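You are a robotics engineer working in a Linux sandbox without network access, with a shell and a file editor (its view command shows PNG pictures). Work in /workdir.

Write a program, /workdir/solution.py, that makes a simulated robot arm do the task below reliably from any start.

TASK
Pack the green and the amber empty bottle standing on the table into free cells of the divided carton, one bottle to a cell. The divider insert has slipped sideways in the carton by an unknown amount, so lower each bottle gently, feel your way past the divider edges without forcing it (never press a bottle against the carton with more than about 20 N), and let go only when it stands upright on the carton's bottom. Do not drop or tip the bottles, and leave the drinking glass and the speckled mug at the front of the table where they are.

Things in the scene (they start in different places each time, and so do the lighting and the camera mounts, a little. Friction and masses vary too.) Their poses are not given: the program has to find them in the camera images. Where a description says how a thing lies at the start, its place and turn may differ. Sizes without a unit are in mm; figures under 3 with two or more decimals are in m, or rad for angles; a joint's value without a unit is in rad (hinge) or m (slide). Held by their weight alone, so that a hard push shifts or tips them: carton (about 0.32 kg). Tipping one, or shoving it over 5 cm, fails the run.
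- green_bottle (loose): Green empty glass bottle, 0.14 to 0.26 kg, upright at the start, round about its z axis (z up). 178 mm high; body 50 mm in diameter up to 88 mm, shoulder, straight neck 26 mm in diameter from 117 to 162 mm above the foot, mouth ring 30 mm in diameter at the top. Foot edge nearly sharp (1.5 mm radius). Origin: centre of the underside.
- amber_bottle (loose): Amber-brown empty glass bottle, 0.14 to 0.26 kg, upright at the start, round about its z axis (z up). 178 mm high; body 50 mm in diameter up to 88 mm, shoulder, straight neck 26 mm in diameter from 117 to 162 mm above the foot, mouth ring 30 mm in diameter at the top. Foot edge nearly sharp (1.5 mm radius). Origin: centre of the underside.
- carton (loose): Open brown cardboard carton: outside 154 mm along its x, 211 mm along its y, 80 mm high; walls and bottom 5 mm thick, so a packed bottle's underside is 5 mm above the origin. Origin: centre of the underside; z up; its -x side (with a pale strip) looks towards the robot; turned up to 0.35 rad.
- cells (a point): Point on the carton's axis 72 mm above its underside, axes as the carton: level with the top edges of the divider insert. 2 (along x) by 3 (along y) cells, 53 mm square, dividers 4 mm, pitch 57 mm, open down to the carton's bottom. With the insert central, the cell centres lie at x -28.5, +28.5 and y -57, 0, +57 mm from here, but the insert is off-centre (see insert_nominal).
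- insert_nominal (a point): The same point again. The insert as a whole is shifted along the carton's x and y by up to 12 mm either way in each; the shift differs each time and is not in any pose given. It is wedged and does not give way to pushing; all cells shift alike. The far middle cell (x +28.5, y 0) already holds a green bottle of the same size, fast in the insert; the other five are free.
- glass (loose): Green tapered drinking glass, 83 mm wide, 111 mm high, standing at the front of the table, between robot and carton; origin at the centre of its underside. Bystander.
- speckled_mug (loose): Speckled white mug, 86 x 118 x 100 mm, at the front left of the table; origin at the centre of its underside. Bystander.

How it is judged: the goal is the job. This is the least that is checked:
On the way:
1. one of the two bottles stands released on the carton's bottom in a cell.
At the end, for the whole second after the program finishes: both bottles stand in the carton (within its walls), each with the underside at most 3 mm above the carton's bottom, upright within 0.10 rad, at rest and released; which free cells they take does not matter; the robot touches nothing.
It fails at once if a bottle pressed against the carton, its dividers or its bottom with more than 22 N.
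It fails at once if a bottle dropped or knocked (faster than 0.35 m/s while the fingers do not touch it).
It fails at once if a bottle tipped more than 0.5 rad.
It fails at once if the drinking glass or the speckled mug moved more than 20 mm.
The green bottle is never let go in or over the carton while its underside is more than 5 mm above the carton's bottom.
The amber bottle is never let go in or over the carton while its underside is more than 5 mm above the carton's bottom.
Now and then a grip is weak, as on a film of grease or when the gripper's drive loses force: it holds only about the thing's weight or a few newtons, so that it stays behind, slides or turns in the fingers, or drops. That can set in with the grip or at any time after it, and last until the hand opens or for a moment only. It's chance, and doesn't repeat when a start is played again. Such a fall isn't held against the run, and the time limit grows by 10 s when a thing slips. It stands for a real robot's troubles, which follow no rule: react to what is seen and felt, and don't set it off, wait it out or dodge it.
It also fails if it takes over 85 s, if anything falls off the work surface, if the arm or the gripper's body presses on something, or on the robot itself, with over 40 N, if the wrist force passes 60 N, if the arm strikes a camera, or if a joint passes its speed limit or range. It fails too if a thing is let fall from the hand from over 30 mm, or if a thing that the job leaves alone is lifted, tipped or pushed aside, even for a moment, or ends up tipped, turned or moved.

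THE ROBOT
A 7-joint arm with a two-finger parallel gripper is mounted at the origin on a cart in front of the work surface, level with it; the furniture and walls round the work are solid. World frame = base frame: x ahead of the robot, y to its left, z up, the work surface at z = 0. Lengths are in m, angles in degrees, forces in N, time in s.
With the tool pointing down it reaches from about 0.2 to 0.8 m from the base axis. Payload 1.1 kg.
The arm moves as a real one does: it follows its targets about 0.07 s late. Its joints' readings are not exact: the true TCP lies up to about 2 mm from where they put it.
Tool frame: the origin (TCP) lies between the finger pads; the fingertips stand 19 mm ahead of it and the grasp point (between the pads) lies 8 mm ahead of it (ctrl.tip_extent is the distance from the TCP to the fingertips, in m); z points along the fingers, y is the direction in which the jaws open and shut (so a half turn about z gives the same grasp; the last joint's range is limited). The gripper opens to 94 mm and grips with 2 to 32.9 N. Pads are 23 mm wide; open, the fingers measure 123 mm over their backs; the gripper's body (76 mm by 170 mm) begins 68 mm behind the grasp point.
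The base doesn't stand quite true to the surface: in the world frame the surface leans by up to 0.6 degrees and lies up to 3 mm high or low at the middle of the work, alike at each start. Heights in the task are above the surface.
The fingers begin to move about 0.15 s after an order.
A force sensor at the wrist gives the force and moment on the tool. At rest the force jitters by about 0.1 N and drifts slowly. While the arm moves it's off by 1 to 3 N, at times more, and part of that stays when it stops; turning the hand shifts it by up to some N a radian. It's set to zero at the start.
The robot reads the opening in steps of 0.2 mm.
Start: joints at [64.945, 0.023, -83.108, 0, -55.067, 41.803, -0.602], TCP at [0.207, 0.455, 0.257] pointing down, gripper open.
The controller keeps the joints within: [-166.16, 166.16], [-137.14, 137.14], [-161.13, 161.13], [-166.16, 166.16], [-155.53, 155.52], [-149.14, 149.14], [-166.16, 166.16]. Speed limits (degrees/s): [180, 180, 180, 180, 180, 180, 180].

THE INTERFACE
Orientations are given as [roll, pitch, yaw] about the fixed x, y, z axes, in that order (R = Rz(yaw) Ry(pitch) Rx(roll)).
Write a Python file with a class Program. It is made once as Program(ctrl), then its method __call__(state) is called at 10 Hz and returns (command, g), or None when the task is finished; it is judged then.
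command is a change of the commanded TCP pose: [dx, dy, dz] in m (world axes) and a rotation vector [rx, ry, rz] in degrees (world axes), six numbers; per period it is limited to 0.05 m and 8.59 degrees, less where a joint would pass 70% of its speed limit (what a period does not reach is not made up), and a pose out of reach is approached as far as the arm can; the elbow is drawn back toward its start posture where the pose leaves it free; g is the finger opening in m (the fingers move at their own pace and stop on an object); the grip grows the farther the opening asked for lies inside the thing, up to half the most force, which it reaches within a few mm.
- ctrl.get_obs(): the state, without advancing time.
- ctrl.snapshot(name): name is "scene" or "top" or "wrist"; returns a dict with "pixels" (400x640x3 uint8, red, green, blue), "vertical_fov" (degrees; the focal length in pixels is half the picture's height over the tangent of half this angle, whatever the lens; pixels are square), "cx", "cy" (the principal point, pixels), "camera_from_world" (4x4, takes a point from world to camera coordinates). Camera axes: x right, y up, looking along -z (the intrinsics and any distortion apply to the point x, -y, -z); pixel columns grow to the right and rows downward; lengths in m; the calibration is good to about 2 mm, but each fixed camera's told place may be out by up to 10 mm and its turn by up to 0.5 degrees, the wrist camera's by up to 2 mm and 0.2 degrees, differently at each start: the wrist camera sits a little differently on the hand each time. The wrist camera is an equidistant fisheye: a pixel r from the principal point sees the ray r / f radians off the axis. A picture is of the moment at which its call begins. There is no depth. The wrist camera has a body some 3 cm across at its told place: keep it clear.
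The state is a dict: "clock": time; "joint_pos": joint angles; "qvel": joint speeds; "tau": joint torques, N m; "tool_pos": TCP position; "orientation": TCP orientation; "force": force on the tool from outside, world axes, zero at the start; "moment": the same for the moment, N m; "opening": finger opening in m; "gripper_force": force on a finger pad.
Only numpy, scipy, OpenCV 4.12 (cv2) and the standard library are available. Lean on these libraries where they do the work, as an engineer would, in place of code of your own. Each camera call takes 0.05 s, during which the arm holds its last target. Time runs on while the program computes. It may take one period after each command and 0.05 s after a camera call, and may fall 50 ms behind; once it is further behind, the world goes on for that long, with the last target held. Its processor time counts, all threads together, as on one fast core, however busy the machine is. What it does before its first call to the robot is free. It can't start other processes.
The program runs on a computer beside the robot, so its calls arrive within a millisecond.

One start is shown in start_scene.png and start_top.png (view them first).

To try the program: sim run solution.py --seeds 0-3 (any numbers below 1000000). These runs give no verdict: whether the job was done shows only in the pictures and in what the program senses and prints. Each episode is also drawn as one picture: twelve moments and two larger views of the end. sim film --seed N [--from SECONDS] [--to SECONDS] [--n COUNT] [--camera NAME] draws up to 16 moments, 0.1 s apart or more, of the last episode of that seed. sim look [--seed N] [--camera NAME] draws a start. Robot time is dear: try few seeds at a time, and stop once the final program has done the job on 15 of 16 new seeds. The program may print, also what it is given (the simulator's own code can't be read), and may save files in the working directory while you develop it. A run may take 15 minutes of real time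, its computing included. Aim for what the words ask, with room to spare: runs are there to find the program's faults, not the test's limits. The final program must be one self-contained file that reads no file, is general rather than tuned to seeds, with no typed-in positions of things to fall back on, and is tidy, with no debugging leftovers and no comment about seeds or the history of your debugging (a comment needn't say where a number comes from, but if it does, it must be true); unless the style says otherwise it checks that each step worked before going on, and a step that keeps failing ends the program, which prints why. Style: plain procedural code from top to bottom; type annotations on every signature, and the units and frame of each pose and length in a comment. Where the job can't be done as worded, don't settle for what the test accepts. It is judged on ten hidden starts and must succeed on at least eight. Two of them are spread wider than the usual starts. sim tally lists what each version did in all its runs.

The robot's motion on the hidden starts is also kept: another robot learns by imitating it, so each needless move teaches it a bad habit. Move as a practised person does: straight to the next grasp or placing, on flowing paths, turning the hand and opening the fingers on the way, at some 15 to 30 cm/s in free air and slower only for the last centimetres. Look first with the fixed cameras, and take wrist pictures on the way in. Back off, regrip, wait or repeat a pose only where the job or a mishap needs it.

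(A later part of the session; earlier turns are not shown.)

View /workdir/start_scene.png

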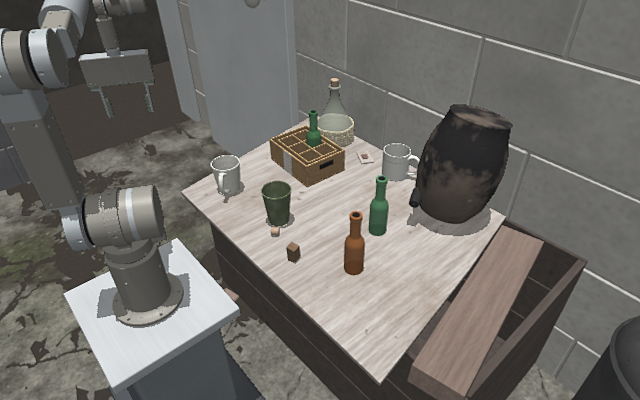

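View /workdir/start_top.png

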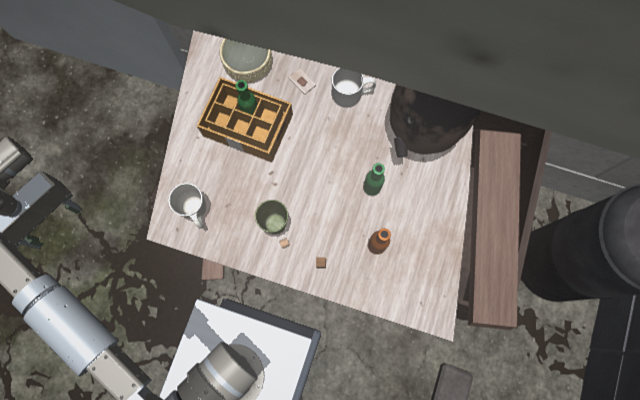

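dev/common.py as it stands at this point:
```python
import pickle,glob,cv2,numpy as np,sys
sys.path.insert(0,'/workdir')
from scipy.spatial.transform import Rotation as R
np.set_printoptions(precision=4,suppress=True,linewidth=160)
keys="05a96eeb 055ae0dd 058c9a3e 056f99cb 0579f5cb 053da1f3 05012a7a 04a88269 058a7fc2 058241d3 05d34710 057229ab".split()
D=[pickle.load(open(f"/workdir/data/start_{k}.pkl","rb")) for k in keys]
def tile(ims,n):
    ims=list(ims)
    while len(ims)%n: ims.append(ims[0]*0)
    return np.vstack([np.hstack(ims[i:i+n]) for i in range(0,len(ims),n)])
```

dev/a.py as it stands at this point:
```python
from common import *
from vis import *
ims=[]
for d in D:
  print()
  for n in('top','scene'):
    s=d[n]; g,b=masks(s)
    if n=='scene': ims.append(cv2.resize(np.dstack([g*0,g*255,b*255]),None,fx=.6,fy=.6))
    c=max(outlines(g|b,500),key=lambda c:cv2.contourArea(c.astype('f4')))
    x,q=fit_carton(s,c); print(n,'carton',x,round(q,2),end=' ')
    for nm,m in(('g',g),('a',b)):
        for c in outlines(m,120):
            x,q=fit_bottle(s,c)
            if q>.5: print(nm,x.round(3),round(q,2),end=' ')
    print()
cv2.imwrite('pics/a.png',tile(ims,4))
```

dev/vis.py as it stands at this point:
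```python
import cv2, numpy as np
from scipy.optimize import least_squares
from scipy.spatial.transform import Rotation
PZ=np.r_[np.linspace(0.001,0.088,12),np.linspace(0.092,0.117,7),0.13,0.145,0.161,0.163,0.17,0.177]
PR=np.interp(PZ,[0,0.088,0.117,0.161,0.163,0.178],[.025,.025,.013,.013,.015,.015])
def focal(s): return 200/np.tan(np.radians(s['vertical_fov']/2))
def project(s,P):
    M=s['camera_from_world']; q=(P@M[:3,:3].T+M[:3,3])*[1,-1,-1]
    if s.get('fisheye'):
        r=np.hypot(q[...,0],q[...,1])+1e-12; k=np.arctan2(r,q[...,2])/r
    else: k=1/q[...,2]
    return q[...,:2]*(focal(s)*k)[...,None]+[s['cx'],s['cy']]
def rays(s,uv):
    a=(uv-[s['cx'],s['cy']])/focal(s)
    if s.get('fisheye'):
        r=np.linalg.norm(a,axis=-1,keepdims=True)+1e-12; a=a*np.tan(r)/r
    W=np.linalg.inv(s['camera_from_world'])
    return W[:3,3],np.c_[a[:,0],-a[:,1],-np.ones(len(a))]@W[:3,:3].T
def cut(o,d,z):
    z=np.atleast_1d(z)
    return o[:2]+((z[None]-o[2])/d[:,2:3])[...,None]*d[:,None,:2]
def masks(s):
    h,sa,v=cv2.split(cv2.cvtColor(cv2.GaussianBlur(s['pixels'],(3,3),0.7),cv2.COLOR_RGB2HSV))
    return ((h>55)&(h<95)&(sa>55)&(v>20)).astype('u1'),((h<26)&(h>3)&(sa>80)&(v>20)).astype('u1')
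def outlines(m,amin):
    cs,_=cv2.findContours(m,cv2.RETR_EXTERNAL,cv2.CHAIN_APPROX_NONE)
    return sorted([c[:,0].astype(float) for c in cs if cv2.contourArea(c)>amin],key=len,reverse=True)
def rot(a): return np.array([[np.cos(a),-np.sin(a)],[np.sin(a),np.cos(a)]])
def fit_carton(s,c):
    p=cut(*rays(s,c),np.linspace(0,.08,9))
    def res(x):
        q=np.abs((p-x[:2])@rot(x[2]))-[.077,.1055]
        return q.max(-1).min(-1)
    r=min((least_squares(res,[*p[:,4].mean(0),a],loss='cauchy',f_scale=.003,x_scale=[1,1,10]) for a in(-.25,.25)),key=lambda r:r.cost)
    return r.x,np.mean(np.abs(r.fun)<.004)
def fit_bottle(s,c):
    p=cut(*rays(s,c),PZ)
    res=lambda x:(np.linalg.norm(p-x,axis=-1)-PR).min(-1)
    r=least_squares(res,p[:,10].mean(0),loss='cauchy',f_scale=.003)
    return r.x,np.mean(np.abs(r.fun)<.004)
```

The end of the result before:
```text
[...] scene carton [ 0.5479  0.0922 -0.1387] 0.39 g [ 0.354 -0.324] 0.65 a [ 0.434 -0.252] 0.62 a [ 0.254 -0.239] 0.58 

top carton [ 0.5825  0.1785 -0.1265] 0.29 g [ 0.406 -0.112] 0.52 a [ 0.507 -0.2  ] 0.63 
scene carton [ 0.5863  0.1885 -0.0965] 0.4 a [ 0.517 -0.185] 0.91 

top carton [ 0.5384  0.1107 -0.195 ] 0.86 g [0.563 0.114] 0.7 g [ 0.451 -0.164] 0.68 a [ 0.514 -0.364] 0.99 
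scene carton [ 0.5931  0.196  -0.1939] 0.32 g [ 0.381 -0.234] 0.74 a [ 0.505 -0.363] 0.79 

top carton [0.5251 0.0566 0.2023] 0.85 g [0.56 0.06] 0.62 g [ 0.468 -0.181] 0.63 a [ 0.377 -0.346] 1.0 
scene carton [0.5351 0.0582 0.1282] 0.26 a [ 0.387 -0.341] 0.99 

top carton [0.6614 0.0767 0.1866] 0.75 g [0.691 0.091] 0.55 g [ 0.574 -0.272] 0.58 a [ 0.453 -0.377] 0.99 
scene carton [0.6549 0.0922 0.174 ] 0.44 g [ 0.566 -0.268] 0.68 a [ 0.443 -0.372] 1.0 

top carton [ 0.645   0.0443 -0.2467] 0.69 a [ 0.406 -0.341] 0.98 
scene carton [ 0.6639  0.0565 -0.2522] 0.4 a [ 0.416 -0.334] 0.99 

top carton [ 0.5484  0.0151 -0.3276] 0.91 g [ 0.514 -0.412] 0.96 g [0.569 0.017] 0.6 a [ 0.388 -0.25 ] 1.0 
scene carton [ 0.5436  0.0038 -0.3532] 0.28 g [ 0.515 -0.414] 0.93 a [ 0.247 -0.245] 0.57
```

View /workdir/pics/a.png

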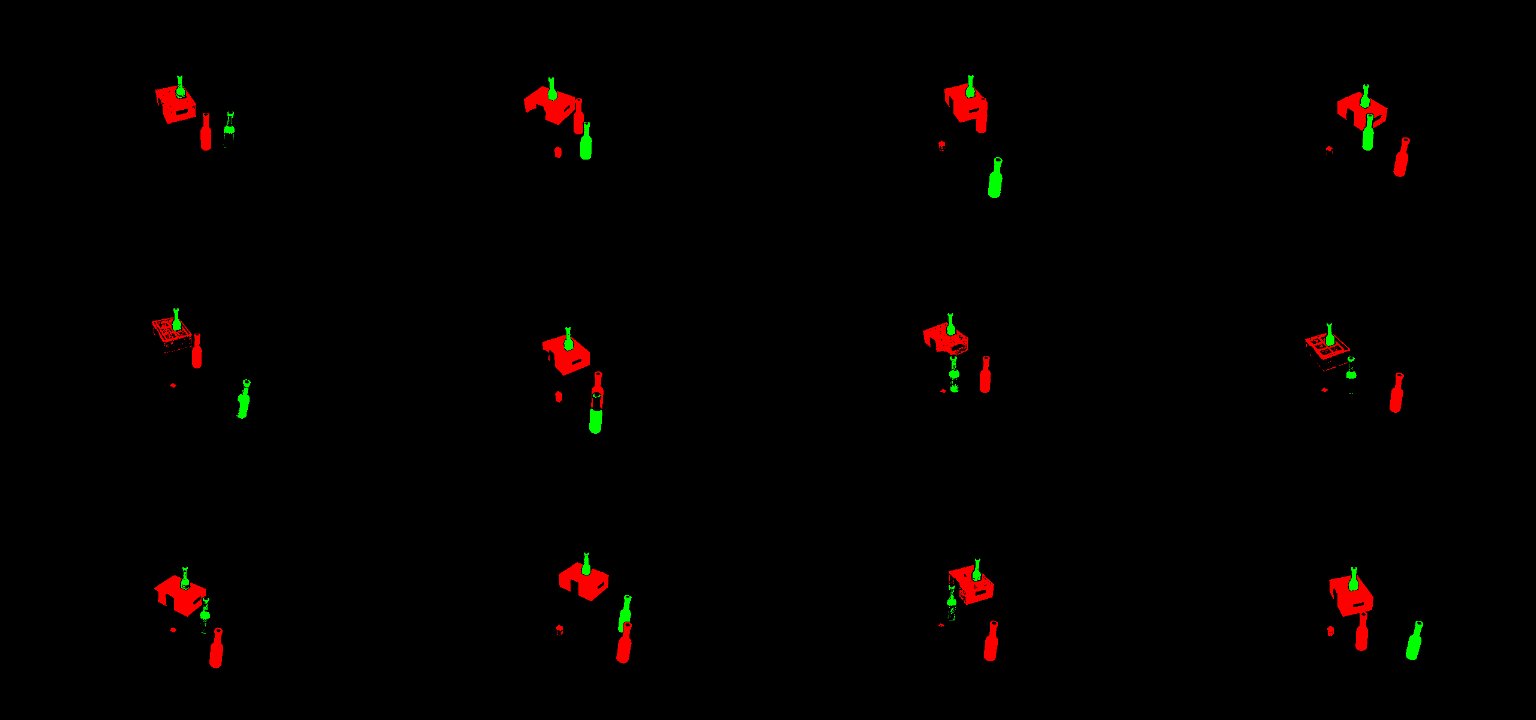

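```bash
cd /workdir; sed -i 's/((h>55)&(h<95)&(sa>55)&(v>20))/((h>50)\&(h<95)\&(sa>35)\&(v>20))/; s/(sa>80)/(sa>65)/' dev/vis.py
cat dev/vis.py > dev/ex.py; cat >> dev/ex.py <<'E'
import pickle
np.set_printoptions(precision=4,suppress=True,linewidth=160)
class Program:
    def __init__(s,c): s.c=c; s.gen=None; s.log=[]; s.pics=[]
    def __call__(s,st):
        s.st=st
        if s.gen is None: s.gen=s.run()
        r=next(s.gen,None); s.log.append((st,s.p.copy(),s.g))
        if r is None: pickle.dump((s.log,s.pics),open(f'/workdir/data/ex_{s.key}.pkl','wb'))
        return r
    def pic(s,tag,n='wrist'):
        st=s.c.get_obs(); p=s.c.snapshot(n); p['fisheye']=n=='wrist'; p['st']=st; p['tag']=tag; s.pics.append(p); return p
    def go(s,p,yaw=None,T=1,every=0,tag=''):
        p0=s.p.copy(); y0=s.yaw; yaw=y0 if yaw is None else yaw; n=int(T*10)
        for i in range(1,n+1):
            u=(1-np.cos(np.pi*i/n))/2; q=p0+(np.array(p)-p0)*u; y=y0+(yaw-y0)*u
            d=np.r_[q-s.p,0,0,y-s.yaw]; s.p=q; s.yaw=y
            if every and i%every==0: s.pic(tag)
            yield d,s.g
    def run(s):
        s.p=np.array(s.st['tool_pos']); s.yaw=s.st['orientation'][2]%360; s.g=.06
        t=s.pic('top','top'); s.key="%08x"%t['pixels'].astype(np.int64).sum(); g,b=masks(t)
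        C,_=fit_carton(t,max(outlines(g|b,500),key=lambda c:cv2.contourArea(c.astype('f4'))))
        B=max([fit_bottle(t,c) for c in outlines(b,150)],key=lambda r:r[1])[0]
        print(s.key,C,B)
        yield from s.go([C[0]-.05,C[1],.26],180,2.5,5,'toC')
        yield from s.go([*B,.235],150,2,3,'toB')
        yield from s.go(s.p,None,.3)
        w=s.pic('above')
        est=[]
        for w in s.pics[-4:]:
            g,b=masks(w); uv=project(w,np.r_[B,.08])
            c=min(outlines(b,300),key=lambda c:np.linalg.norm(c.mean(0)-uv))
            c=c[~((c[:,0]>330)&(c[:,0]<495)&(c[:,1]>188))]
            if len(c)>20: x,q=fit_bottle(w,c); print(x,q,len(c)); est.append(x)
        B=np.median(est,0)
        yield from s.go([*B,.21],None,.6)
        yield from s.go([*B,.15],None,1,5,'down')
        s.g=0.015
        yield from s.go(s.p,None,1.2); s.pic('grip'); s.pic('grip','scene')
        yield from s.go([*B,.17],None,.6);yield from s.go(s.p,None,.5); s.pic('lift')
        yield from s.go([*B,.153],None,.6)
        f0=s.st['force'][2]
        for i in range(30):
            if s.st['force'][2]-f0>6: break
            yield from s.go(s.p-[0,0,.0004],None,.1)
        yield from s.go(s.p,None,.5)
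        yield from s.go([*B,.27],None,1)
        cell=C[:2]+rot(C[2])@[-.0285,-.057]
        yield from s.go([*cell,.26],None,2,5,'carry')
        yield from s.go([*cell,.24],None,.5); yield from s.go(s.p,None,.5); s.pic('hover')
        yield from s.go(s.p,180,1); yield from s.go(s.p,None,.5); s.pic('hover')
        yield from s.go(s.p,100,2); yield from s.go(s.p,None,.5); s.pic('hover')
E
sim run dev/ex.py --seeds 0,6 ; ls pics
```

```text
seed 0: ran (21.35 s)
  peaks (forces smoothed over 0.04 s; joint_speed as a share of its limit): {'wrist_N': 5.32, 'joint_speed': 0.35}
  printed:
    05a96dc8 [ 0.5294  0.1296 -0.3493] [ 0.4544 -0.1842]
    [ 0.4479 -0.1846] 1.0 238
    [ 0.4475 -0.1835] 0.848314606741573 178
    [ 0.4475 -0.183 ] 1.0 99
    [ 0.4472 -0.183 ] 1.0 103
seed 6: ran (21.45 s)
  peaks (forces smoothed over 0.04 s; joint_speed as a share of its limit): {'wrist_N': 6.16, 'joint_speed': 0.35}
  printed:
    05012e5f [ 0.5838  0.177  -0.0956] [ 0.5094 -0.2002]
    [ 0.5074 -0.2002] 1.0 269
    [ 0.5069 -0.1989] 1.0 208
    [ 0.5066 -0.1975] 1.0 109
    [ 0.5063 -0.1969] 1.0 128
seed 0 drawn, picture: /workdir/pics/film_14_0.png
seed 6 drawn, picture: /workdir/pics/film_14_6.png
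2 run
a.png
b.png
c.png
film_14_0.png
film_14_6.png
look_1.png
look_2.png
m_scene.png
m_top.png
```

```bash
cd /workdir; cat > dev/a.py <<'E'
from common import *
for k,f in enumerate(sorted(glob.glob('data/ex_*'))):
    log,pics=pickle.load(open(f,'rb'))
    w=[p for p in pics if p['fisheye']]
    print([p['tag'] for p in w])
    sel=[w[i] for i in (2,3,4,8,10,13,14,15,18,20,21,22)]
    cv2.imwrite(f'pics/w{k}.png',tile([p['pixels'][...,::-1] for p in sel],3))
    if k:
      for st,p,g in log: print("%.2f"%st['clock'],p,((st['tool_pos']-p)*1000).round(1),st['orientation'].round(1),st['force'].round(2),st['moment'].round(3),round(st['opening'],4),round(st['gripper_force'],1))
E
python3 dev/a.py
```

View /workdir/pics/w0.png

View /workdir/pics/w1.png

View /workdir/pics/film_14_0.png

```text
['toC', 'toC', 'toC', 'toC', 'toC', 'toB', 'toB', 'toB', 'toB', 'toB', 'toB', 'above', 'down', 'down', 'grip', 'lift', 'carry', 'carry', 'carry', 'carry', 'hover', 'hover', 'hover']
['toC', 'toC', 'toC', 'toC', 'toC', 'toB', 'toB', 'toB', 'toB', 'toB', 'toB', 'above', 'down', 'down', 'grip', 'lift', 'carry', 'carry', 'carry', 'carry', 'hover', 'hover', 'hover']
0.00 [0.2078 0.4535 0.2567] [-1.1  1.3 -0. ] [ 180.    -0.1 -114.5] [0. 0. 0.] [-0.003 -0.002 -0.004] 0.094 0.0
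0.15 [0.2111 0.4497 0.2567] [-4.3  5.1 -0.1] [ 180.    -0.1 -114.5] [-0.    0.05 -0.05] [0.005 0.003 0.005] 0.094 0.0
0.25 [0.2163 0.4434 0.2568] [-8.7 10.9  0.8] [ 180.    -0.  -114.7] [-0.29  0.25 -0.51] [0.007 0.044 0.001] 0.0895 0.0
0.35 [0.2236 0.4347 0.2569] [-11.2  16.7   3.3] [ 180.     0.4 -115.7] [-0.24  1.8   1.06] [0.019 0.02  0.011] 0.0719 0.0
0.45 [0.2328 0.4238 0.257 ] [-14.1  19.3   3. ] [ 180.     0.3 -117.2] [0.15 0.31 0.68] [ 0.002  0.028 -0.002] 0.0616 0.0
0.60 [0.2437 0.4107 0.2571] [-16.2  21.1   1.8] [ 180.     0.2 -119.3] [-1.11  0.54 -0.28] [0.042 0.016 0.005] 0.06 0.0
0.70 [0.2562 0.3959 0.2573] [-19.4  24.1   1. ] [ 180.     0.1 -121.6] [-1.23  0.1  -0.18] [ 0.001  0.013 -0.   ] 0.06 0.0
0.80 [0.27   0.3793 0.2575] [-21.7  26.8   1. ] [ 180.     0.1 -124.4] [-0.67  0.53 -0.99] [ 0.027 -0.004 -0.003] 0.06 0.0
0.90 [0.285  0.3614 0.2576] [-23.7  29.2   1.1] [ 180.     0.1 -127.5] [-0.72 -0.65 -0.66] [0.016 0.006 0.005] 0.06 0.0
1.00 [0.301  0.3425 0.2578] [-25.5  31.2   1.1] [ 180.     0.1 -130.9] [ 0.45  0.42 -1.13] [0.004 0.009 0.007] 0.06 0.0
1.15 [0.3175 0.3227 0.258 ] [-26.   32.2   1.2] [ 180.     0.1 -134.8] [ 0.49  0.9  -0.15] [0.062 0.026 0.012] 0.06 0.0
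1.25 [0.3345 0.3024 0.2582] [-27.9  34.2   0.9] [ 180.     0.1 -138.4] [-0.23  0.08  0.06] [-0.011  0.003  0.009] 0.06 0.0
1.35 [0.3516 0.282  0.2584] [-28.2  34.5   1. ] [ 180.     0.1 -142.5] [-0.41  1.24 -2.22] [-0.018  0.001  0.007] 0.06 0.0
1.45 [0.3686 0.2618 0.2587] [-28.   34.4   1.1] [ 180.     0.1 -146.6] [ 0.4  -1.78 -0.27] [ 0.002 -0.006  0.012] 0.06 0.0
1.55 [0.3852 0.242  0.2589] [-27.8  33.6   1. ] [ 180.     0.1 -150.7] [0.39 0.97 0.34] [ 0.006 -0.029  0.008] 0.06 0.0
1.70 [0.4011 0.223  0.259 ] [-27.7  30.5   0.7] [ 180.     0.1 -154.9] [-0.17  0.55  0.14] [ 0.041  0.041 -0.005] 0.06 0.0
1.80 [0.4161 0.2051 0.2592] [-29.1  29.2  -0.2] [-180.    -0.1 -158.6] [-0.67  0.18 -0.66] [-0.027  0.011  0.004] 0.06 0.0
1.90 [0.43   0.1886 0.2594] [-27.5  27.   -0.2] [-180.    -0.1 -162.4] [ 1.47 -0.94 -0.11] [-0.016 -0.03   0.009] 0.06 0.0
2.00 [0.4424 0.1737 0.2596] [-25.3  24.4  -0.2] [-180.    -0.1 -165.9] [ 0.86 -0.7  -0.  ] [ 0.002 -0.017  0.002] 0.06 0.0
2.10 [0.4534 0.1607 0.2597] [-22.9  21.5  -0.1] [-180.    -0.1 -169.2] [ 0.41 -0.51  0.78] [-0.01  -0.012  0.012] 0.06 0.0
2.25 [0.4625 0.1497 0.2598] [-19.1  17.9   0.1] [-180.    -0.1 -172.2] [ 0.54 -0.25  0.78] [0.017 0.045 0.016] 0.06 0.0
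2.35 [0.4698 0.141  0.2599] [-15.3  15.7   0.7] [-180.    -0.  -174.5] [ 1.08 -0.66 -0.85] [-0.016 -0.027  0.011] 0.06 0.0
2.45 [0.4751 0.1347 0.2599] [-10.9  11.7   0.6] [-180.    -0.  -176.6] [ 0.8   0.05 -0.47] [-0.015 -0.036  0.   ] 0.06 0.0
2.55 [0.4783 0.1309 0.26  ] [-6.9  7.6  0.4] [-180.    -0.  -178.2] [ 0.84 -0.87 -0.13] [-0.026 -0.038  0.014] 0.06 0.0
2.65 [0.4794 0.1296 0.26  ] [-3.1  3.4  0.5] [-180.    -0.  -179.3] [ 1.43 -0.97 -0.13] [-0.031 -0.039  0.009] 0.06 0.0
2.80 [0.4792 0.1277 0.2598] [-0.3  2.5  0.8] [-180.    -0.  -179.9] [ 0.96 -0.81 -0.66] [-0.024 -0.024  0.009] 0.06 0.0
2.90 [0.4788 0.122  0.2594] [0.7 7.3 1.4] [180.   -0.  179.9] [ 1.1  -1.05 -0.11] [-0.013 -0.022  0.009] 0.06 0.0
3.00 [0.478  0.1125 0.2586] [ 2.2 14.   2.1] [180.   -0.  179.6] [ 0.42 -1.45  0.04] [ 0.002 -0.017  0.01 ] 0.06 0.0
3.15 [0.477  0.0997 0.2576] [ 4.6 20.   2.8] [180.    0.1 178.9] [ 1.3  -0.45 -0.56] [ 0.012 -0.031  0.015] 0.06 0.0
3.25 [0.4757 0.0837 0.2563] [ 4.7 25.6  2.9] [180.    0.1 177.9] [ 1.12 -0.96  0.41] [-0.007 -0.03   0.016] 0.06 0.0
3.35 [0.4742 0.0649 0.2548] [ 3.9 29.7  3.3] [180.    0.1 176.6] [ 0.31 -2.22  0.06] [-0.016 -0.015  0.019] 0.06 0.0
3.50 [0.4726 0.044  0.2532] [ 3.8 32.7  3.8] [180.    0.1 174.9] [ 1.63  0.51 -0.91] [ 0.042 -0.035  0.014] 0.06 0.0
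3.60 [0.4708 0.0212 0.2514] [ 3.9 37.   4. ] [180.    0.1 173.1] [-0.02 -0.62 -1.77] [-0.013 -0.019  0.011] 0.06 0.0
3.70 [ 0.4688 -0.0027  0.2495] [ 4.  39.3  4.3] [180.    0.1 171.1] [ 0.86 -1.64  0.36] [-0.018 -0.029  0.009] 0.06 0.0
3.85 [ 0.4669 -0.0273  0.2475] [ 4.1 39.6  4.4] [180.    0.1 168.8] [ 2.06 -0.42  0.38] [ 0.04  -0.035  0.01 ] 0.06 0.0
3.95 [ 0.4649 -0.0518  0.2455] [ 4.2 41.4  4.4] [180.    0.1 166.6] [ 0.86 -0.21 -0.79] [-0.027 -0.015  0.002] 0.06 0.0
4.05 [ 0.463  -0.0758  0.2436] [ 3.9 40.6  4.3] [180.    0.1 164.2] [ 1.25 -1.19  0.25] [-0.013 -0.029  0.006] 0.06 0.0
4.20 [ 0.4612 -0.0985  0.2418] [ 2.9 37.9  4.8] [180.    0.  161.8] [ 2.   -1.26  0.87] [ 0.049 -0.036  0.022] 0.06 0.0
4.30 [ 0.4595 -0.1195  0.2402] [ 1.7 37.1  6.4] [180.    0.1 159.7] [ 1.49 -1.76  0.79] [-0.025 -0.05   0.016] 0.06 0.0
4.40 [ 0.4581 -0.1382  0.2387] [-0.2 33.7  5.6] [180.    0.  157.5] [-0.28 -0.78 -0.04] [-0.041 -0.026  0.01 ] 0.06 0.0
4.55 [ 0.4568 -0.1542  0.2374] [-1.5 28.9  2.6] [-180.    -0.2  155.5] [ 1.84  0.58 -1.08] [ 0.028 -0.025  0.011] 0.06 0.0
4.65 [ 0.4558 -0.1671  0.2364] [-1.3 25.1  1.8] [-180.    -0.2  153.9] [ 1.55 -1.63 -0.71] [-0.041 -0.023  0.006] 0.06 0.0
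4.75 [ 0.455  -0.1765  0.2356] [-1.3 19.2  1.2] [-180.    -0.2  152.4] [ 0.19 -2.69  0.38] [-0.045 -0.011  0.018] 0.06 0.0
4.90 [ 0.4546 -0.1823  0.2352] [-0.3 11.9  1.2] [180.   -0.  151.2] [ 1.17 -1.48  0.11] [-0.013 -0.014  0.003] 0.06 0.0
5.00 [ 0.4544 -0.1842  0.235 ] [0.1 6.1 1.1] [180.    0.  150.5] [ 1.31 -2.12 -0.19] [-0.057 -0.021  0.023] 0.06 0.0
5.10 [ 0.4544 -0.1842  0.235 ] [-0.1  1.3  0.6] [180.   -0.  150.1] [ 0.23 -1.61 -0.68] [-0.051 -0.02   0.   ] 0.06 0.0
5.20 [ 0.4544 -0.1842  0.235 ] [-0.1  0.1  0.6] [180.  -0. 150.] [ 0.49 -1.88 -0.18] [-0.046 -0.014  0.02 ] 0.06 0.0
5.30 [ 0.4544 -0.1842  0.235 ] [-0.1  0.   0.7] [180.  -0. 150.] [ 0.7  -1.61 -0.09] [-0.042 -0.017  0.007] 0.06 0.0
5.40 [ 0.4539 -0.1841  0.2333] [ 0.4 -0.   2.4] [180.  -0. 150.] [ 0.51 -1.45 -0.15] [-0.043 -0.022  0.015] 0.06 0.0
5.55 [ 0.4527 -0.184   0.2287] [ 1.8 -0.2  7. ] [180.   0. 150.] [ 0.65 -1.62  0.28] [-0.039 -0.024  0.023] 0.06 0.0
5.65 [ 0.451  -0.1837  0.2225] [ 4.3 -0.8 13. ] [180.    0.2 150. ] [ 0.34 -1.57  1.05] [-0.059 -0.026  0.017] 0.06 0.0
5.75 [ 0.4492 -0.1835  0.2162] [ 5.3 -0.8 13. ] [180.    0.2 150. ] [ 1.26 -2.12  0.81] [-0.045 -0.027  0.01 ] 0.06 0.0
5.85 [ 0.448  -0.1833  0.2117] [3.6 0.3 8.1] [-180.    -0.2  150.1] [ 1.12 -1.65 -0.65] [-0.035 -0.022  0.004] 0.06 0.0
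5.95 [ 0.4475 -0.1833  0.21  ] [1.6 0.8 3.3] [-180.    -0.3  150.1] [ 1.62 -1.7  -0.01] [-0.047 -0.021  0.016] 0.06 0.0
6.05 [ 0.4475 -0.1833  0.2085] [0.3 0.7 1.9] [-180.    -0.2  150. ] [ 0.64 -1.25 -0.27] [-0.025 -0.016  0.02 ] 0.06 0.0
6.15 [ 0.4475 -0.1833  0.2043] [0.2 0.4 5.5] [-180.    -0.1  150. ] [ 0.8  -1.15 -0.16] [-0.028 -0.032  0.007] 0.06 0.0
6.25 [ 0.4475 -0.1833  0.1976] [ 0.7  0.2 10.5] [180.    0.1 150. ] [ 0.51 -1.66  0.02] [-0.034 -0.033  0.012] 0.06 0.0
6.35 [ 0.4475 -0.1833  0.1893] [ 0.7  0.2 14.6] [180.    0.2 150. ] [ 0.68 -1.47  0.49] [-0.022 -0.021  0.01 ] 0.06 0.0
6.45 [ 0.4475 -0.1833  0.18  ] [ 0.7  0.1 17.9] [180.    0.3 150. ] [ 0.75 -1.13 -0.19] [-0.033 -0.018  0.014] 0.06 0.0
6.60 [ 0.4475 -0.1833  0.1707] [ 0.7  0.2 18.6] [180.    0.4 150. ] [ 0.48 -1.96  0.29] [-0.047 -0.026  0.026] 0.06 0.0
6.70 [ 0.4475 -0.1833  0.1624] [ 0.8  0.1 17.1] [180.    0.3 150. ] [ 2.43 -1.47  0.64] [-0.033 -0.031  0.022] 0.06 0.0
6.80 [ 0.4475 -0.1833  0.1557] [ 0.1  0.4 13.2] [180.    0.1 150. ] [ 0.2  -1.79 -0.58] [-0.027 -0.002 -0.   ] 0.06 0.0
6.90 [ 0.4475 -0.1833  0.1515] [-0.1  0.5  9. ] [180.  -0. 150.] [ 0.32 -1.39  1.23] [-0.037 -0.014  0.004] 0.06 0.0
7.00 [ 0.4475 -0.1833  0.15  ] [-0.1  0.5  4.5] [-180.   -0.  150.] [ 0.59 -1.32 -0.2 ] [-0.031 -0.012  0.01 ] 0.06 0.0
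7.15 [ 0.4475 -0.1833  0.15  ] [0.  0.4 1.4] [180.  -0. 150.] [ 0.73 -1.1   0.31] [-0.037 -0.008  0.015] 0.06 0.0
7.25 [ 0.4475 -0.1833  0.15  ] [0.3 0.3 0.9] [180.   0. 150.] [ 0.76 -1.17 -0.41] [-0.033 -0.015  0.018] 0.06 0.0
7.35 [ 0.4475 -0.1833  0.15  ] [0.3 0.3 0.9] [180.   0. 150.] [ 0.95 -1.06 -0.06] [-0.031 -0.02   0.007] 0.0556 0.0
7.45 [ 0.4475 -0.1833  0.15  ] [0.3 0.3 0.9] [180.   0. 150.] [ 0.95 -1.25 -0.12] [-0.023 -0.025  0.014] 0.0378 0.0
7.55 [ 0.4475 -0.1833  0.15  ] [0.3 0.3 0.9] [180.   0. 150.] [ 0.98 -1.2  -0.18] [-0.07  -0.045  0.019] 0.0257 15.4
7.65 [ 0.4475 -0.1833  0.15  ] [0.3 0.3 0.9] [180.   0. 150.] [ 0.99 -1.28 -0.19] [-0.065 -0.046  0.013] 0.0257 15.4
7.75 [ 0.4475 -0.1833  0.15  ] [0.3 0.3 0.9] [180.   0. 150.] [ 0.94 -1.19 -0.34] [-0.06  -0.048  0.02 ] 0.0257 15.4
7.85 [ 0.4475 -0.1833  0.15  ] [0.3 0.3 0.9] [180.   0. 150.] [ 0.96 -1.25 -0.3 ] [-0.075 -0.037  0.019] 0.0257 15.4
7.95 [ 0.4475 -0.1833  0.15  ] [0.4 0.3 0.9] [180.   0. 150.] [ 0.78 -1.07 -0.71] [-0.036  0.029  0.015] 0.0257 15.6
8.05 [ 0.4475 -0.1833  0.15  ] [0.4 0.3 0.9] [180.   0. 150.] [ 0.79 -1.   -0.78] [-0.019  0.025  0.009] 0.0257 15.6
8.15 [ 0.4475 -0.1833  0.15  ] [0.4 0.3 0.9] [180.   0. 150.] [ 0.76 -1.01 -0.65] [-0.029  0.025  0.01 ] 0.0257 15.6
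8.25 [ 0.4475 -0.1833  0.15  ] [0.4 0.3 0.9] [180.   0. 150.] [ 0.7  -1.02  2.87] [-0.015  0.019  0.016] 0.0257 15.5
8.35 [ 0.4475 -0.1833  0.1513] [ 0.5  0.2 -0.4] [180.   0. 150.] [ 0.19 -1.21  2.84] [0.001 0.125 0.011] 0.0257 15.7
8.55 [ 0.4475 -0.1833  0.155 ] [ 0.5  0.2 -4.1] [180.    0.1 150. ] [ 0.17 -0.99  2.55] [0.016 0.128 0.013] 0.0257 15.7
8.65 [ 0.4475 -0.1833  0.16  ] [-0.   0.5 -9.1] [-180.    -0.1  150. ] [ 1.51 -2.42  0.94] [-0.14  -0.201  0.017] 0.0257 15.1
8.75 [ 0.4475 -0.1833  0.165 ] [ -1.8   1.2 -13.6] [-179.9   -0.5  150. ] [ 1.59 -1.04 -2.5 ] [-0.    -0.015  0.   ] 0.0257 15.8
8.85 [ 0.4475 -0.1833  0.1687] [ -2.6   1.6 -13.3] [-179.9   -0.7  150. ] [-0.02 -0.92 -3.31] [-0.024 -0.002  0.015] 0.0257 15.7
8.95 [ 0.4475 -0.1833  0.17  ] [-1.1  0.9 -7.4] [-180.    -0.4  150. ] [-0.63 -2.39 -2.5 ] [-0.048 -0.029  0.013] 0.0257 15.7
9.05 [ 0.4475 -0.1833  0.17  ] [-0.   0.5 -2. ] [-180.    -0.1  150. ] [ 0.15 -2.19 -1.88] [-0.043 -0.026  0.017] 0.0257 15.7
9.15 [ 0.4475 -0.1833  0.17  ] [ 0.1  0.4 -0.1] [-180.    -0.1  150. ] [ 0.9  -1.7  -2.07] [-0.069 -0.068  0.013] 0.0255 16.5
9.25 [ 0.4475 -0.1833  0.17  ] [0.2 0.4 0.2] [180.  -0. 150.] [ 0.68 -1.56 -2.11] [-0.05  -0.03   0.011] 0.0255 16.5
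9.35 [ 0.4475 -0.1833  0.17  ] [0.1 0.4 0.3] [180.  -0. 150.] [ 0.8  -1.53 -2.26] [-0.031 -0.003  0.021] 0.0255 16.5
9.45 [ 0.4475 -0.1833  0.17  ] [-0.1  0.5  0.3] [-180.    -0.1  150. ] [ 0.56 -1.52 -2.26] [-0.042 -0.002  0.019] 0.0255 16.5
9.55 [ 0.4475 -0.1833  0.1689] [-0.1  0.5  1.5] [-180.    -0.1  150. ] [ 0.67 -1.58 -2.32] [-0.033 -0.011  0.009] 0.0255 16.5
9.70 [ 0.4475 -0.1833  0.1658] [-0.1  0.5  4.7] [-180.    -0.1  150. ] [ 0.6  -1.68 -2.23] [-0.041 -0.015  0.023] 0.0255 16.5
9.80 [ 0.4475 -0.1833  0.1615] [-0.1  0.5  8.9] [-180.    -0.1  150. ] [ 0.58 -1.54 -2.33] [-0.042 -0.002  0.013] 0.0255 16.5
9.90 [ 0.4475 -0.1833  0.1573] [ 1.4 -0.2 13. ] [180.    0.3 150. ] [ 0.18 -1.36 -1.65] [-0.052 -0.025  0.024] 0.0255 16.5
10.00 [ 0.4475 -0.1833  0.1541] [ 2.1 -0.4 13. ] [179.9   0.5 150. ] [ 0.64 -1.15 -2.22] [-0.049 -0.009  0.017] 0.0255 16.5
10.10 [ 0.4475 -0.1833  0.153 ] [ 1.3 -0.1  8.6] [179.9   0.4 150. ] [ 1.37 -1.19 -2.  ] [-0.022 -0.004  0.016] 0.0255 16.5
10.20 [ 0.4475 -0.1833  0.1526] [0.4 0.3 4.3] [180.    0.2 150. ] [ 0.57 -1.06 -2.88] [-0.038 -0.01   0.017] 0.0255 16.5
10.30 [ 0.4475 -0.1833  0.1522] [0.3 0.3 2.6] [180.    0.1 150. ] [ 1.   -1.86 -2.17] [-0.033 -0.022  0.021] 0.0255 16.5
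10.40 [ 0.4475 -0.1833  0.1518] [0.4 0.3 2.2] [180.    0.1 150. ] [ 0.74 -1.42 -2.07] [-0.023 -0.024  0.02 ] 0.0255 16.5
10.50 [ 0.4475 -0.1833  0.1514] [0.3 0.3 2. ] [180.   0. 150.] [ 0.97 -1.43 -1.93] [-0.037 -0.027  0.015] 0.0255 16.5
10.60 [ 0.4475 -0.1833  0.151 ] [0.3 0.3 1.7] [180.   0. 150.] [ 1.08 -1.49 -1.99] [-0.03  -0.013  0.017] 0.0255 16.5
10.70 [ 0.4475 -0.1833  0.1506] [0.2 0.4 1.6] [180.   0. 150.] [ 1.24 -1.55 -1.86] [-0.042 -0.023  0.027] 0.0255 16.5
10.80 [ 0.4475 -0.1833  0.1502] [0.2 0.4 1.5] [180.   0. 150.] [ 0.63 -1.65 -1.97] [-0.037 -0.013  0.013] 0.0255 16.5
10.90 [ 0.4475 -0.1833  0.1498] [0.3 0.3 1.6] [180.   0. 150.] [ 1.05 -1.52 -0.6 ] [-0.044 -0.004  0.017] 0.0255 16.5
11.00 [ 0.4475 -0.1833  0.1494] [0.5 0.2 1.9] [180.    0.1 150. ] [ 0.99 -1.47  0.14] [-0.043  0.022  0.021] 0.0255 16.6
11.10 [ 0.4475 -0.1833  0.149 ] [0.8 0.1 2.3] [180.    0.1 150. ] [ 0.82 -1.97  1.83] [-0.066  0.035  0.028] 0.0255 16.7
11.20 [ 0.4475 -0.1833  0.149 ] [ 1.1 -0.   2.2] [180.    0.2 150. ] [ 0.64 -1.77  3.53] [-0.116  0.032  0.013] 0.0255 16.7
11.30 [ 0.4475 -0.1833  0.149 ] [ 1.3 -0.1  2.1] [180.    0.2 150. ] [ 0.77 -2.32  4.82] [-0.162 -0.014  0.02 ] 0.0255 16.7
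11.40 [ 0.4475 -0.1833  0.149 ] [ 1.3 -0.1  1.9] [180.    0.2 150. ] [ 0.89 -2.32  5.05] [-0.183 -0.058  0.01 ] 0.0255 16.6
11.50 [ 0.4475 -0.1833  0.149 ] [ 1.3 -0.1  1.9] [180.    0.2 150. ] [ 0.91 -2.15  4.92] [-0.18  -0.067  0.014] 0.0255 16.6
11.60 [ 0.4475 -0.1833  0.149 ] [ 1.3 -0.1  1.9] [180.    0.2 150. ] [ 0.9  -2.23  4.96] [-0.174 -0.058  0.011] 0.0255 16.6
11.70 [ 0.4475 -0.1833  0.152 ] [ 1.3 -0.1 -1. ] [180.    0.2 150. ] [ 0.95 -2.25  4.85] [-0.172 -0.058  0.021] 0.0255 16.6
11.80 [ 0.4475 -0.1833  0.1606] [ 1.3 -0.1 -9.6] [180.    0.2 150. ] [ 1.08 -2.18  5.06] [-0.176 -0.059  0.023] 0.0255 16.6
11.90 [ 0.4475 -0.1833  0.1739] [  0.1   0.4 -22.9] [-180.    -0.1  150. ] [ 2.28 -2.36 -1.88] [-0.121 -0.164  0.009] 0.0255 16.5
12.00 [ 0.4475 -0.1833  0.1908] [ -3.9   2.1 -34.4] [-179.9   -1.   150. ] [ 0.41 -2.05 -4.45] [-0.002  0.082  0.014] 0.0255 16.5
12.10 [ 0.4475 -0.1833  0.2095] [ -2.3   1.4 -36. ] [-179.9   -0.7  150. ] [ 0.91 -1.43 -3.44] [-0.056 -0.026  0.014] 0.0255 16.5
12.20 [ 0.4475 -0.1833  0.2282] [ -0.4   0.6 -33. ] [-180.    -0.3  150. ] [ 1.1  -2.5  -0.73] [-0.035 -0.029  0.01 ] 0.0255 16.5
12.30 [ 0.4475 -0.1833  0.2451] [  0.4   0.3 -29.4] [-180.    -0.1  150. ] [ 0.47 -1.07 -2.62] [-0.036 -0.022  0.017] 0.0255 16.5
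12.40 [ 0.4475 -0.1833  0.2584] [  0.4   0.3 -24.5] [-180.    -0.1  150. ] [-0.47 -0.85 -3.34] [-0.042 -0.022  0.021] 0.0255 16.5
12.50 [ 0.4475 -0.1833  0.267 ] [  0.6   0.2 -17.2] [180.  -0. 150.] [ 0.78 -0.23 -2.26] [-0.03  -0.052  0.007] 0.0255 16.5
12.60 [ 0.4475 -0.1833  0.27  ] [ 0.7  0.2 -7.9] [180.   0. 150.] [ 1.24 -0.41 -1.27] [-0.037 -0.035  0.014] 0.0255 16.5
12.70 [ 0.4477 -0.1816  0.2699] [ 0.5 -1.5 -0.9] [180.    0.1 150. ] [ 0.75 -2.08 -1.74] [-0.032 -0.023  0.008] 0.0255 16.5
12.80 [ 0.4484 -0.1767  0.2698] [-0.5 -6.3  1. ] [180.   0. 150.] [ 0.85 -0.96 -2.35] [-0.015 -0.016  0.026] 0.0255 16.5
12.90 [ 0.4495 -0.1686  0.2695] [ -1.9 -13.9   2. ] [180.    0.1 149.7] [ 0.63 -1.92 -2.54] [-0.1    0.     0.017] 0.0255 16.5
13.00 [ 0.4509 -0.1576  0.269 ] [ -2.1 -19.9   4.2] [180.    0.2 149.6] [ 1.2  -2.73 -1.65] [-0.075 -0.032  0.032] 0.0255 16.5
13.10 [ 0.4527 -0.1439  0.2685] [ -2.2 -23.6   4.8] [180.    0.2 149.6] [ 1.25 -0.82 -2.45] [-0.062 -0.014  0.017] 0.0255 16.5
13.25 [ 0.4549 -0.1278  0.2679] [ -2.8 -25.2   3.2] [180.    0.1 149.8] [ 0.81 -2.14 -2.45] [-0.133 -0.013  0.014] 0.0255 16.5
13.35 [ 0.4572 -0.1098  0.2673] [ -3.5 -28.7   2.5] [180.    0.  149.9] [ 1.8  -1.72 -1.9 ] [-0.05  -0.01   0.009] 0.0255 16.5
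13.45 [ 0.4598 -0.0903  0.2665] [ -3.9 -31.1   2.6] [180.    0.  149.9] [ 0.51 -0.3  -0.64] [-0.041 -0.007  0.02 ] 0.0255 16.5
13.55 [ 0.4625 -0.0698  0.2658] [ -4.1 -33.1   2.8] [180.    0.  149.9] [ 0.42 -0.65 -2.2 ] [-0.046 -0.013  0.028] 0.0255 16.5
13.65 [ 0.4653 -0.0487  0.265 ] [ -4.3 -34.3   2.9] [180.    0.  149.9] [-0.16 -1.8  -2.88] [-0.05  -0.005  0.022] 0.0255 16.5
13.80 [ 0.4681 -0.0277  0.2642] [ -4.3 -33.9   2.8] [-180.     0.   149.9] [ 0.   -4.21 -1.03] [-0.19  -0.011  0.   ] 0.0255 16.5
13.90 [ 0.4708 -0.0071  0.2635] [ -4.8 -34.7   3.3] [-180.     0.1  149.8] [-0.29 -2.46 -1.89] [-0.037 -0.004  0.012] 0.0255 16.5
14.00 [0.4734 0.0124 0.2627] [ -5.8 -33.1   4. ] [-180.     0.1  149.9] [ 0.49 -0.56 -0.73] [-0.02  -0.042  0.025] 0.0255 16.5
14.10 [0.4758 0.0304 0.2621] [ -7.7 -30.8   3.5] [-179.9   -0.   149.9] [ 0.34 -0.65 -0.24] [-0.017 -0.025  0.029] 0.0255 16.5
14.20 [0.4779 0.0464 0.2615] [ -8.6 -27.9   1.4] [-179.8   -0.2  149.9] [ 0.45 -1.04 -2.35] [-0.032  0.007  0.021] 0.0255 16.5
14.35 [0.4797 0.0601 0.261 ] [ -6.4 -23.6   1.4] [-179.9   -0.1  149.9] [ 1.08 -2.13 -2.37] [-0.112 -0.034  0.023] 0.0255 16.5
14.45 [0.4812 0.0712 0.2605] [ -4.5 -20.3   1.6] [-180.     0.   149.9] [ 0.79 -1.09 -2.81] [-0.029 -0.032  0.022] 0.0255 16.5
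14.55 [0.4822 0.0792 0.2602] [ -3.1 -15.    1.3] [-180.    0.  150.] [ 1.22 -1.29 -2.59] [-0.019 -0.028  0.018] 0.0255 16.5
14.65 [0.4829 0.0842 0.2601] [-1.9 -9.6  1. ] [-180.   -0.  150.] [ 0.64 -1.62 -2.22] [-0.001 -0.035  0.026] 0.0255 16.5
14.75 [0.4831 0.0858 0.26  ] [-0.9 -4.1  0.7] [-179.9   -0.   150.1] [ 0.74 -1.52 -2.22] [-0.004 -0.038  0.018] 0.0255 16.5
14.90 [0.4831 0.0858 0.2581] [-0.2 -0.4  2.6] [-179.9   -0.   150. ] [ 0.64 -1.85 -2.33] [-0.039 -0.024  0.012] 0.0255 16.5
15.00 [0.4831 0.0858 0.2531] [0.1 0.3 7.5] [-180.    0.  150.] [ 0.68 -1.52 -2.33] [-0.026 -0.012  0.013] 0.0255 16.5
15.10 [0.4831 0.0858 0.2469] [ 1.3  0.5 13.6] [179.9   0.2 150. ] [ 0.36 -0.78 -0.99] [-0.016  0.02   0.013] 0.0255 16.5
15.20 [0.4831 0.0858 0.2419] [ 2.7  0.7 14.2] [179.7   0.4 150. ] [ 1.25 -1.77 -1.63] [-0.04  -0.05   0.019] 0.0255 16.5
15.30 [0.4831 0.0858 0.24  ] [1.2 0.5 8.1] [179.9   0.2 150. ] [ 0.36 -1.67 -2.73] [-0.046  0.004  0.009] 0.0255 16.5
15.40 [0.4831 0.0858 0.24  ] [0.3 0.3 2.5] [-180.    0.  150.] [ 0.66 -1.71 -2.34] [-0.04   0.005  0.023] 0.0255 16.5
15.50 [0.4831 0.0858 0.24  ] [0.2 0.3 0.9] [-180.    0.  150.] [ 0.62 -1.64 -2.36] [-0.037  0.011  0.011] 0.0255 16.5
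15.60 [0.4831 0.0858 0.24  ] [0.4 0.3 0.9] [-180.    0.  150.] [ 0.71 -1.82 -2.23] [-0.028 -0.024  0.015] 0.0255 16.5
15.70 [0.4831 0.0858 0.24  ] [0.4 0.3 0.9] [-180.    0.  150.] [ 0.67 -1.55 -2.28] [-0.036 -0.013  0.013] 0.0255 16.5
15.80 [0.4831 0.0858 0.24  ] [0.4 0.3 1. ] [-180.    0.  150.] [ 0.72 -1.49 -2.37] [-0.05  -0.013  0.029] 0.0255 16.5
15.90 [0.4831 0.0858 0.24  ] [0.4 0.3 0.9] [-180.    0.  150.] [ 0.78 -1.54 -2.38] [-0.035 -0.017  0.004] 0.0255 16.5
16.05 [0.4831 0.0858 0.24  ] [0.4 0.3 0.9] [-180.     0.   150.2] [ 0.77 -1.78 -2.32] [-0.033 -0.02   0.017] 0.0255 16.5
16.15 [0.4831 0.0858 0.24  ] [0.5 0.3 1. ] [-180.     0.   151.6] [ 1.05 -1.39 -2.67] [-0.039 -0.012  0.013] 0.0255 16.5
16.25 [0.4831 0.0858 0.24  ] [0.5 0.3 0.9] [-180.     0.   154.1] [ 1.09 -1.94 -1.96] [-0.034 -0.021  0.014] 0.0255 16.5
16.35 [0.4831 0.0858 0.24  ] [0.5 0.3 0.9] [-180.     0.   157.8] [ 0.65 -1.96 -1.99] [-0.027 -0.009  0.008] 0.0255 16.5
16.45 [0.4831 0.0858 0.24  ] [0.5 0.3 1. ] [-180.     0.   162.1] [ 0.18 -1.72 -2.15] [-0.027 -0.025  0.009] 0.0255 16.5
16.55 [0.4831 0.0858 0.24  ] [0.4 0.3 0.9] [-180.     0.   166.7] [ 0.58 -0.78 -2.37] [-0.024 -0.019  0.004] 0.0255 16.5
16.65 [0.4831 0.0858 0.24  ] [0.5 0.3 0.9] [-180.     0.   171.1] [ 0.76 -0.93 -2.07] [-0.012 -0.013  0.015] 0.0255 16.5
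16.75 [0.4831 0.0858 0.24  ] [0.5 0.3 0.9] [-180.     0.   174.9] [ 0.55 -0.66 -2.05] [-0.023 -0.016  0.016] 0.0255 16.5
16.85 [0.4831 0.0858 0.24  ] [0.5 0.3 0.9] [-180.     0.   177.8] [ 1.15 -1.02 -1.81] [-0.024 -0.016  0.02 ] 0.0255 16.5
16.95 [0.4831 0.0858 0.24  ] [0.5 0.3 0.9] [-180.     0.   179.4] [ 1.06 -1.44 -2.36] [-0.031 -0.02   0.016] 0.0255 16.5
17.05 [0.4831 0.0858 0.24  ] [0.3 0.3 0.6] [-180.     0.   179.9] [ 1.17 -1.22 -1.93] [-0.038 -0.031  0.015] 0.0255 16.5
17.15 [0.4831 0.0858 0.24  ] [0.1 0.3 0.3] [-180.   -0.  180.] [ 0.75 -0.93 -1.96] [-0.037 -0.014  0.008] 0.0255 16.5
17.25 [0.4831 0.0858 0.24  ] [0.1 0.3 0.3] [-180.   -0. -180.] [ 0.69 -0.81 -1.94] [-0.034 -0.019  0.007] 0.0255 16.5
17.35 [0.4831 0.0858 0.24  ] [0.1 0.3 0.3] [-180.   -0. -180.] [ 0.97 -0.91 -2.08] [-0.031 -0.015  0.009] 0.0255 16.5
17.45 [0.4831 0.0858 0.24  ] [0.1 0.3 0.3] [-180.   -0. -180.] [ 0.87 -0.89 -1.92] [-0.025 -0.023  0.012] 0.0255 16.5
17.60 [0.4831 0.0858 0.24  ] [0.1 0.3 0.3] [-180.    -0.   179.9] [ 0.84 -0.84 -2.43] [-0.021 -0.016  0.015] 0.0255 16.5
17.70 [0.4831 0.0858 0.24  ] [0.1 0.3 0.3] [-180.   -0.  179.] [ 0.18 -0.81 -2.15] [-0.029 -0.007  0.008] 0.0255 16.5
17.80 [0.4831 0.0858 0.24  ] [0.1 0.3 0.3] [-180.    -0.   177.2] [ 0.93 -0.73 -1.6 ] [-0.011 -0.023  0.   ] 0.0255 16.5
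17.90 [0.4831 0.0858 0.24  ] [0.1 0.3 0.3] [-180.    -0.   174.4] [ 1.13 -0.14 -2.65] [-0.017 -0.03   0.011] 0.0255 16.5
18.00 [0.4831 0.0858 0.24  ] [0.1 0.3 0.3] [-180.    -0.   170.9] [ 0.29 -0.35 -2.3 ] [-0.022 -0.017  0.013] 0.0255 16.5
18.10 [0.4831 0.0858 0.24  ] [0.1 0.3 0.3] [-180.    -0.   166.5] [ 0.14 -1.36 -2.11] [-0.03  -0.015  0.024] 0.0255 16.5
18.20 [0.4831 0.0858 0.24  ] [0.1 0.3 0.3] [-179.9   -0.   161.6] [ 0.15 -2.46 -3.18] [-0.035 -0.018  0.012] 0.0255 16.5
18.30 [0.4831 0.0858 0.24  ] [0.1 0.3 0.3] [-179.9   -0.   156. ] [ 1.87 -1.6  -1.86] [-0.048 -0.025  0.028] 0.0255 16.5
18.40 [0.4831 0.0858 0.24  ] [0.1 0.3 0.3] [-179.9   -0.   150.1] [ 0.95 -1.08 -1.81] [-0.037 -0.022  0.026] 0.0255 16.5
18.50 [0.4831 0.0858 0.24  ] [0.1 0.3 0.3] [-179.9   -0.   144. ] [ 0.29 -1.85 -2.41] [-0.028 -0.007  0.018] 0.0255 16.5
18.60 [0.4831 0.0858 0.24  ] [0.1 0.3 0.3] [-179.9    0.   137.7] [-0.34 -0.85 -2.42] [-0.04  -0.019  0.025] 0.0255 16.5
18.70 [0.4831 0.0858 0.24  ] [0.1 0.3 0.3] [-179.9    0.   131.6] [ 1.12 -2.14 -2.45] [-0.041 -0.018  0.02 ] 0.0255 16.5
18.80 [0.4831 0.0858 0.24  ] [0.1 0.3 0.3] [-179.9    0.   125.6] [ 0.47 -0.71 -1.58] [-0.039 -0.011  0.025] 0.0255 16.5
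18.90 [0.4831 0.0858 0.24  ] [0.1 0.3 0.3] [-180.    0.  120.] [ 1.06 -1.88 -2.27] [-0.051 -0.039  0.026] 0.0255 16.5
19.00 [0.4831 0.0858 0.24  ] [0.1 0.3 0.3] [-180.     0.   114.8] [ 0.04 -3.07 -2.51] [-0.049 -0.007  0.025] 0.0255 16.5
19.10 [0.4831 0.0858 0.24  ] [0.1 0.3 0.3] [-180.     0.   110.3] [ 0.21 -2.27 -1.96] [-0.045 -0.006  0.016] 0.0255 16.5
19.20 [0.4831 0.0858 0.24  ] [0.1 0.3 0.3] [-180.     0.   106.6] [-0.44 -2.05 -1.57] [-0.033  0.003  0.014] 0.0255 16.5
19.30 [0.4831 0.0858 0.24  ] [0.1 0.3 0.3] [-180.     0.   103.6] [-0.58 -2.13 -2.28] [-0.046  0.003  0.028] 0.0255 16.5
19.40 [0.4831 0.0858 0.24  ] [0.1 0.3 0.3] [-180.     0.   101.6] [-0.1  -2.66 -3.1 ] [-0.065 -0.001  0.014] 0.0255 16.5
19.50 [0.4831 0.0858 0.24  ] [0.1 0.3 0.3] [-180.     0.   100.4] [ 0.24 -2.08 -2.16] [-0.041 -0.012  0.025] 0.0255 16.5
19.60 [0.4831 0.0858 0.24  ] [0.1 0.3 0.3] [-180.     0.   100.1] [ 0.56 -1.89 -2.14] [-0.05  -0.012  0.024] 0.0255 16.5
19.70 [0.4831 0.0858 0.24  ] [0.  0.6 0.3] [-180.   -0.  100.] [ 0.4  -2.01 -2.23] [-0.031 -0.005  0.007] 0.0255 16.5
19.80 [0.4831 0.0858 0.24  ] [0.  0.7 0.3] [-180.   -0.  100.] [ 0.37 -1.82 -1.93] [-0.053 -0.018  0.016] 0.0255 16.5
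19.90 [0.4831 0.0858 0.24  ] [0.  0.7 0.3] [-180.   -0.  100.] [ 0.22 -1.98 -1.99] [-0.054 -0.007  0.008] 0.0255 16.5
20.00 [0.4831 0.0858 0.24  ] [0.  0.7 0.3] [-180.   -0.  100.] [ 0.38 -1.98 -1.94] [-0.046 -0.006  0.017] 0.0255 16.5
```

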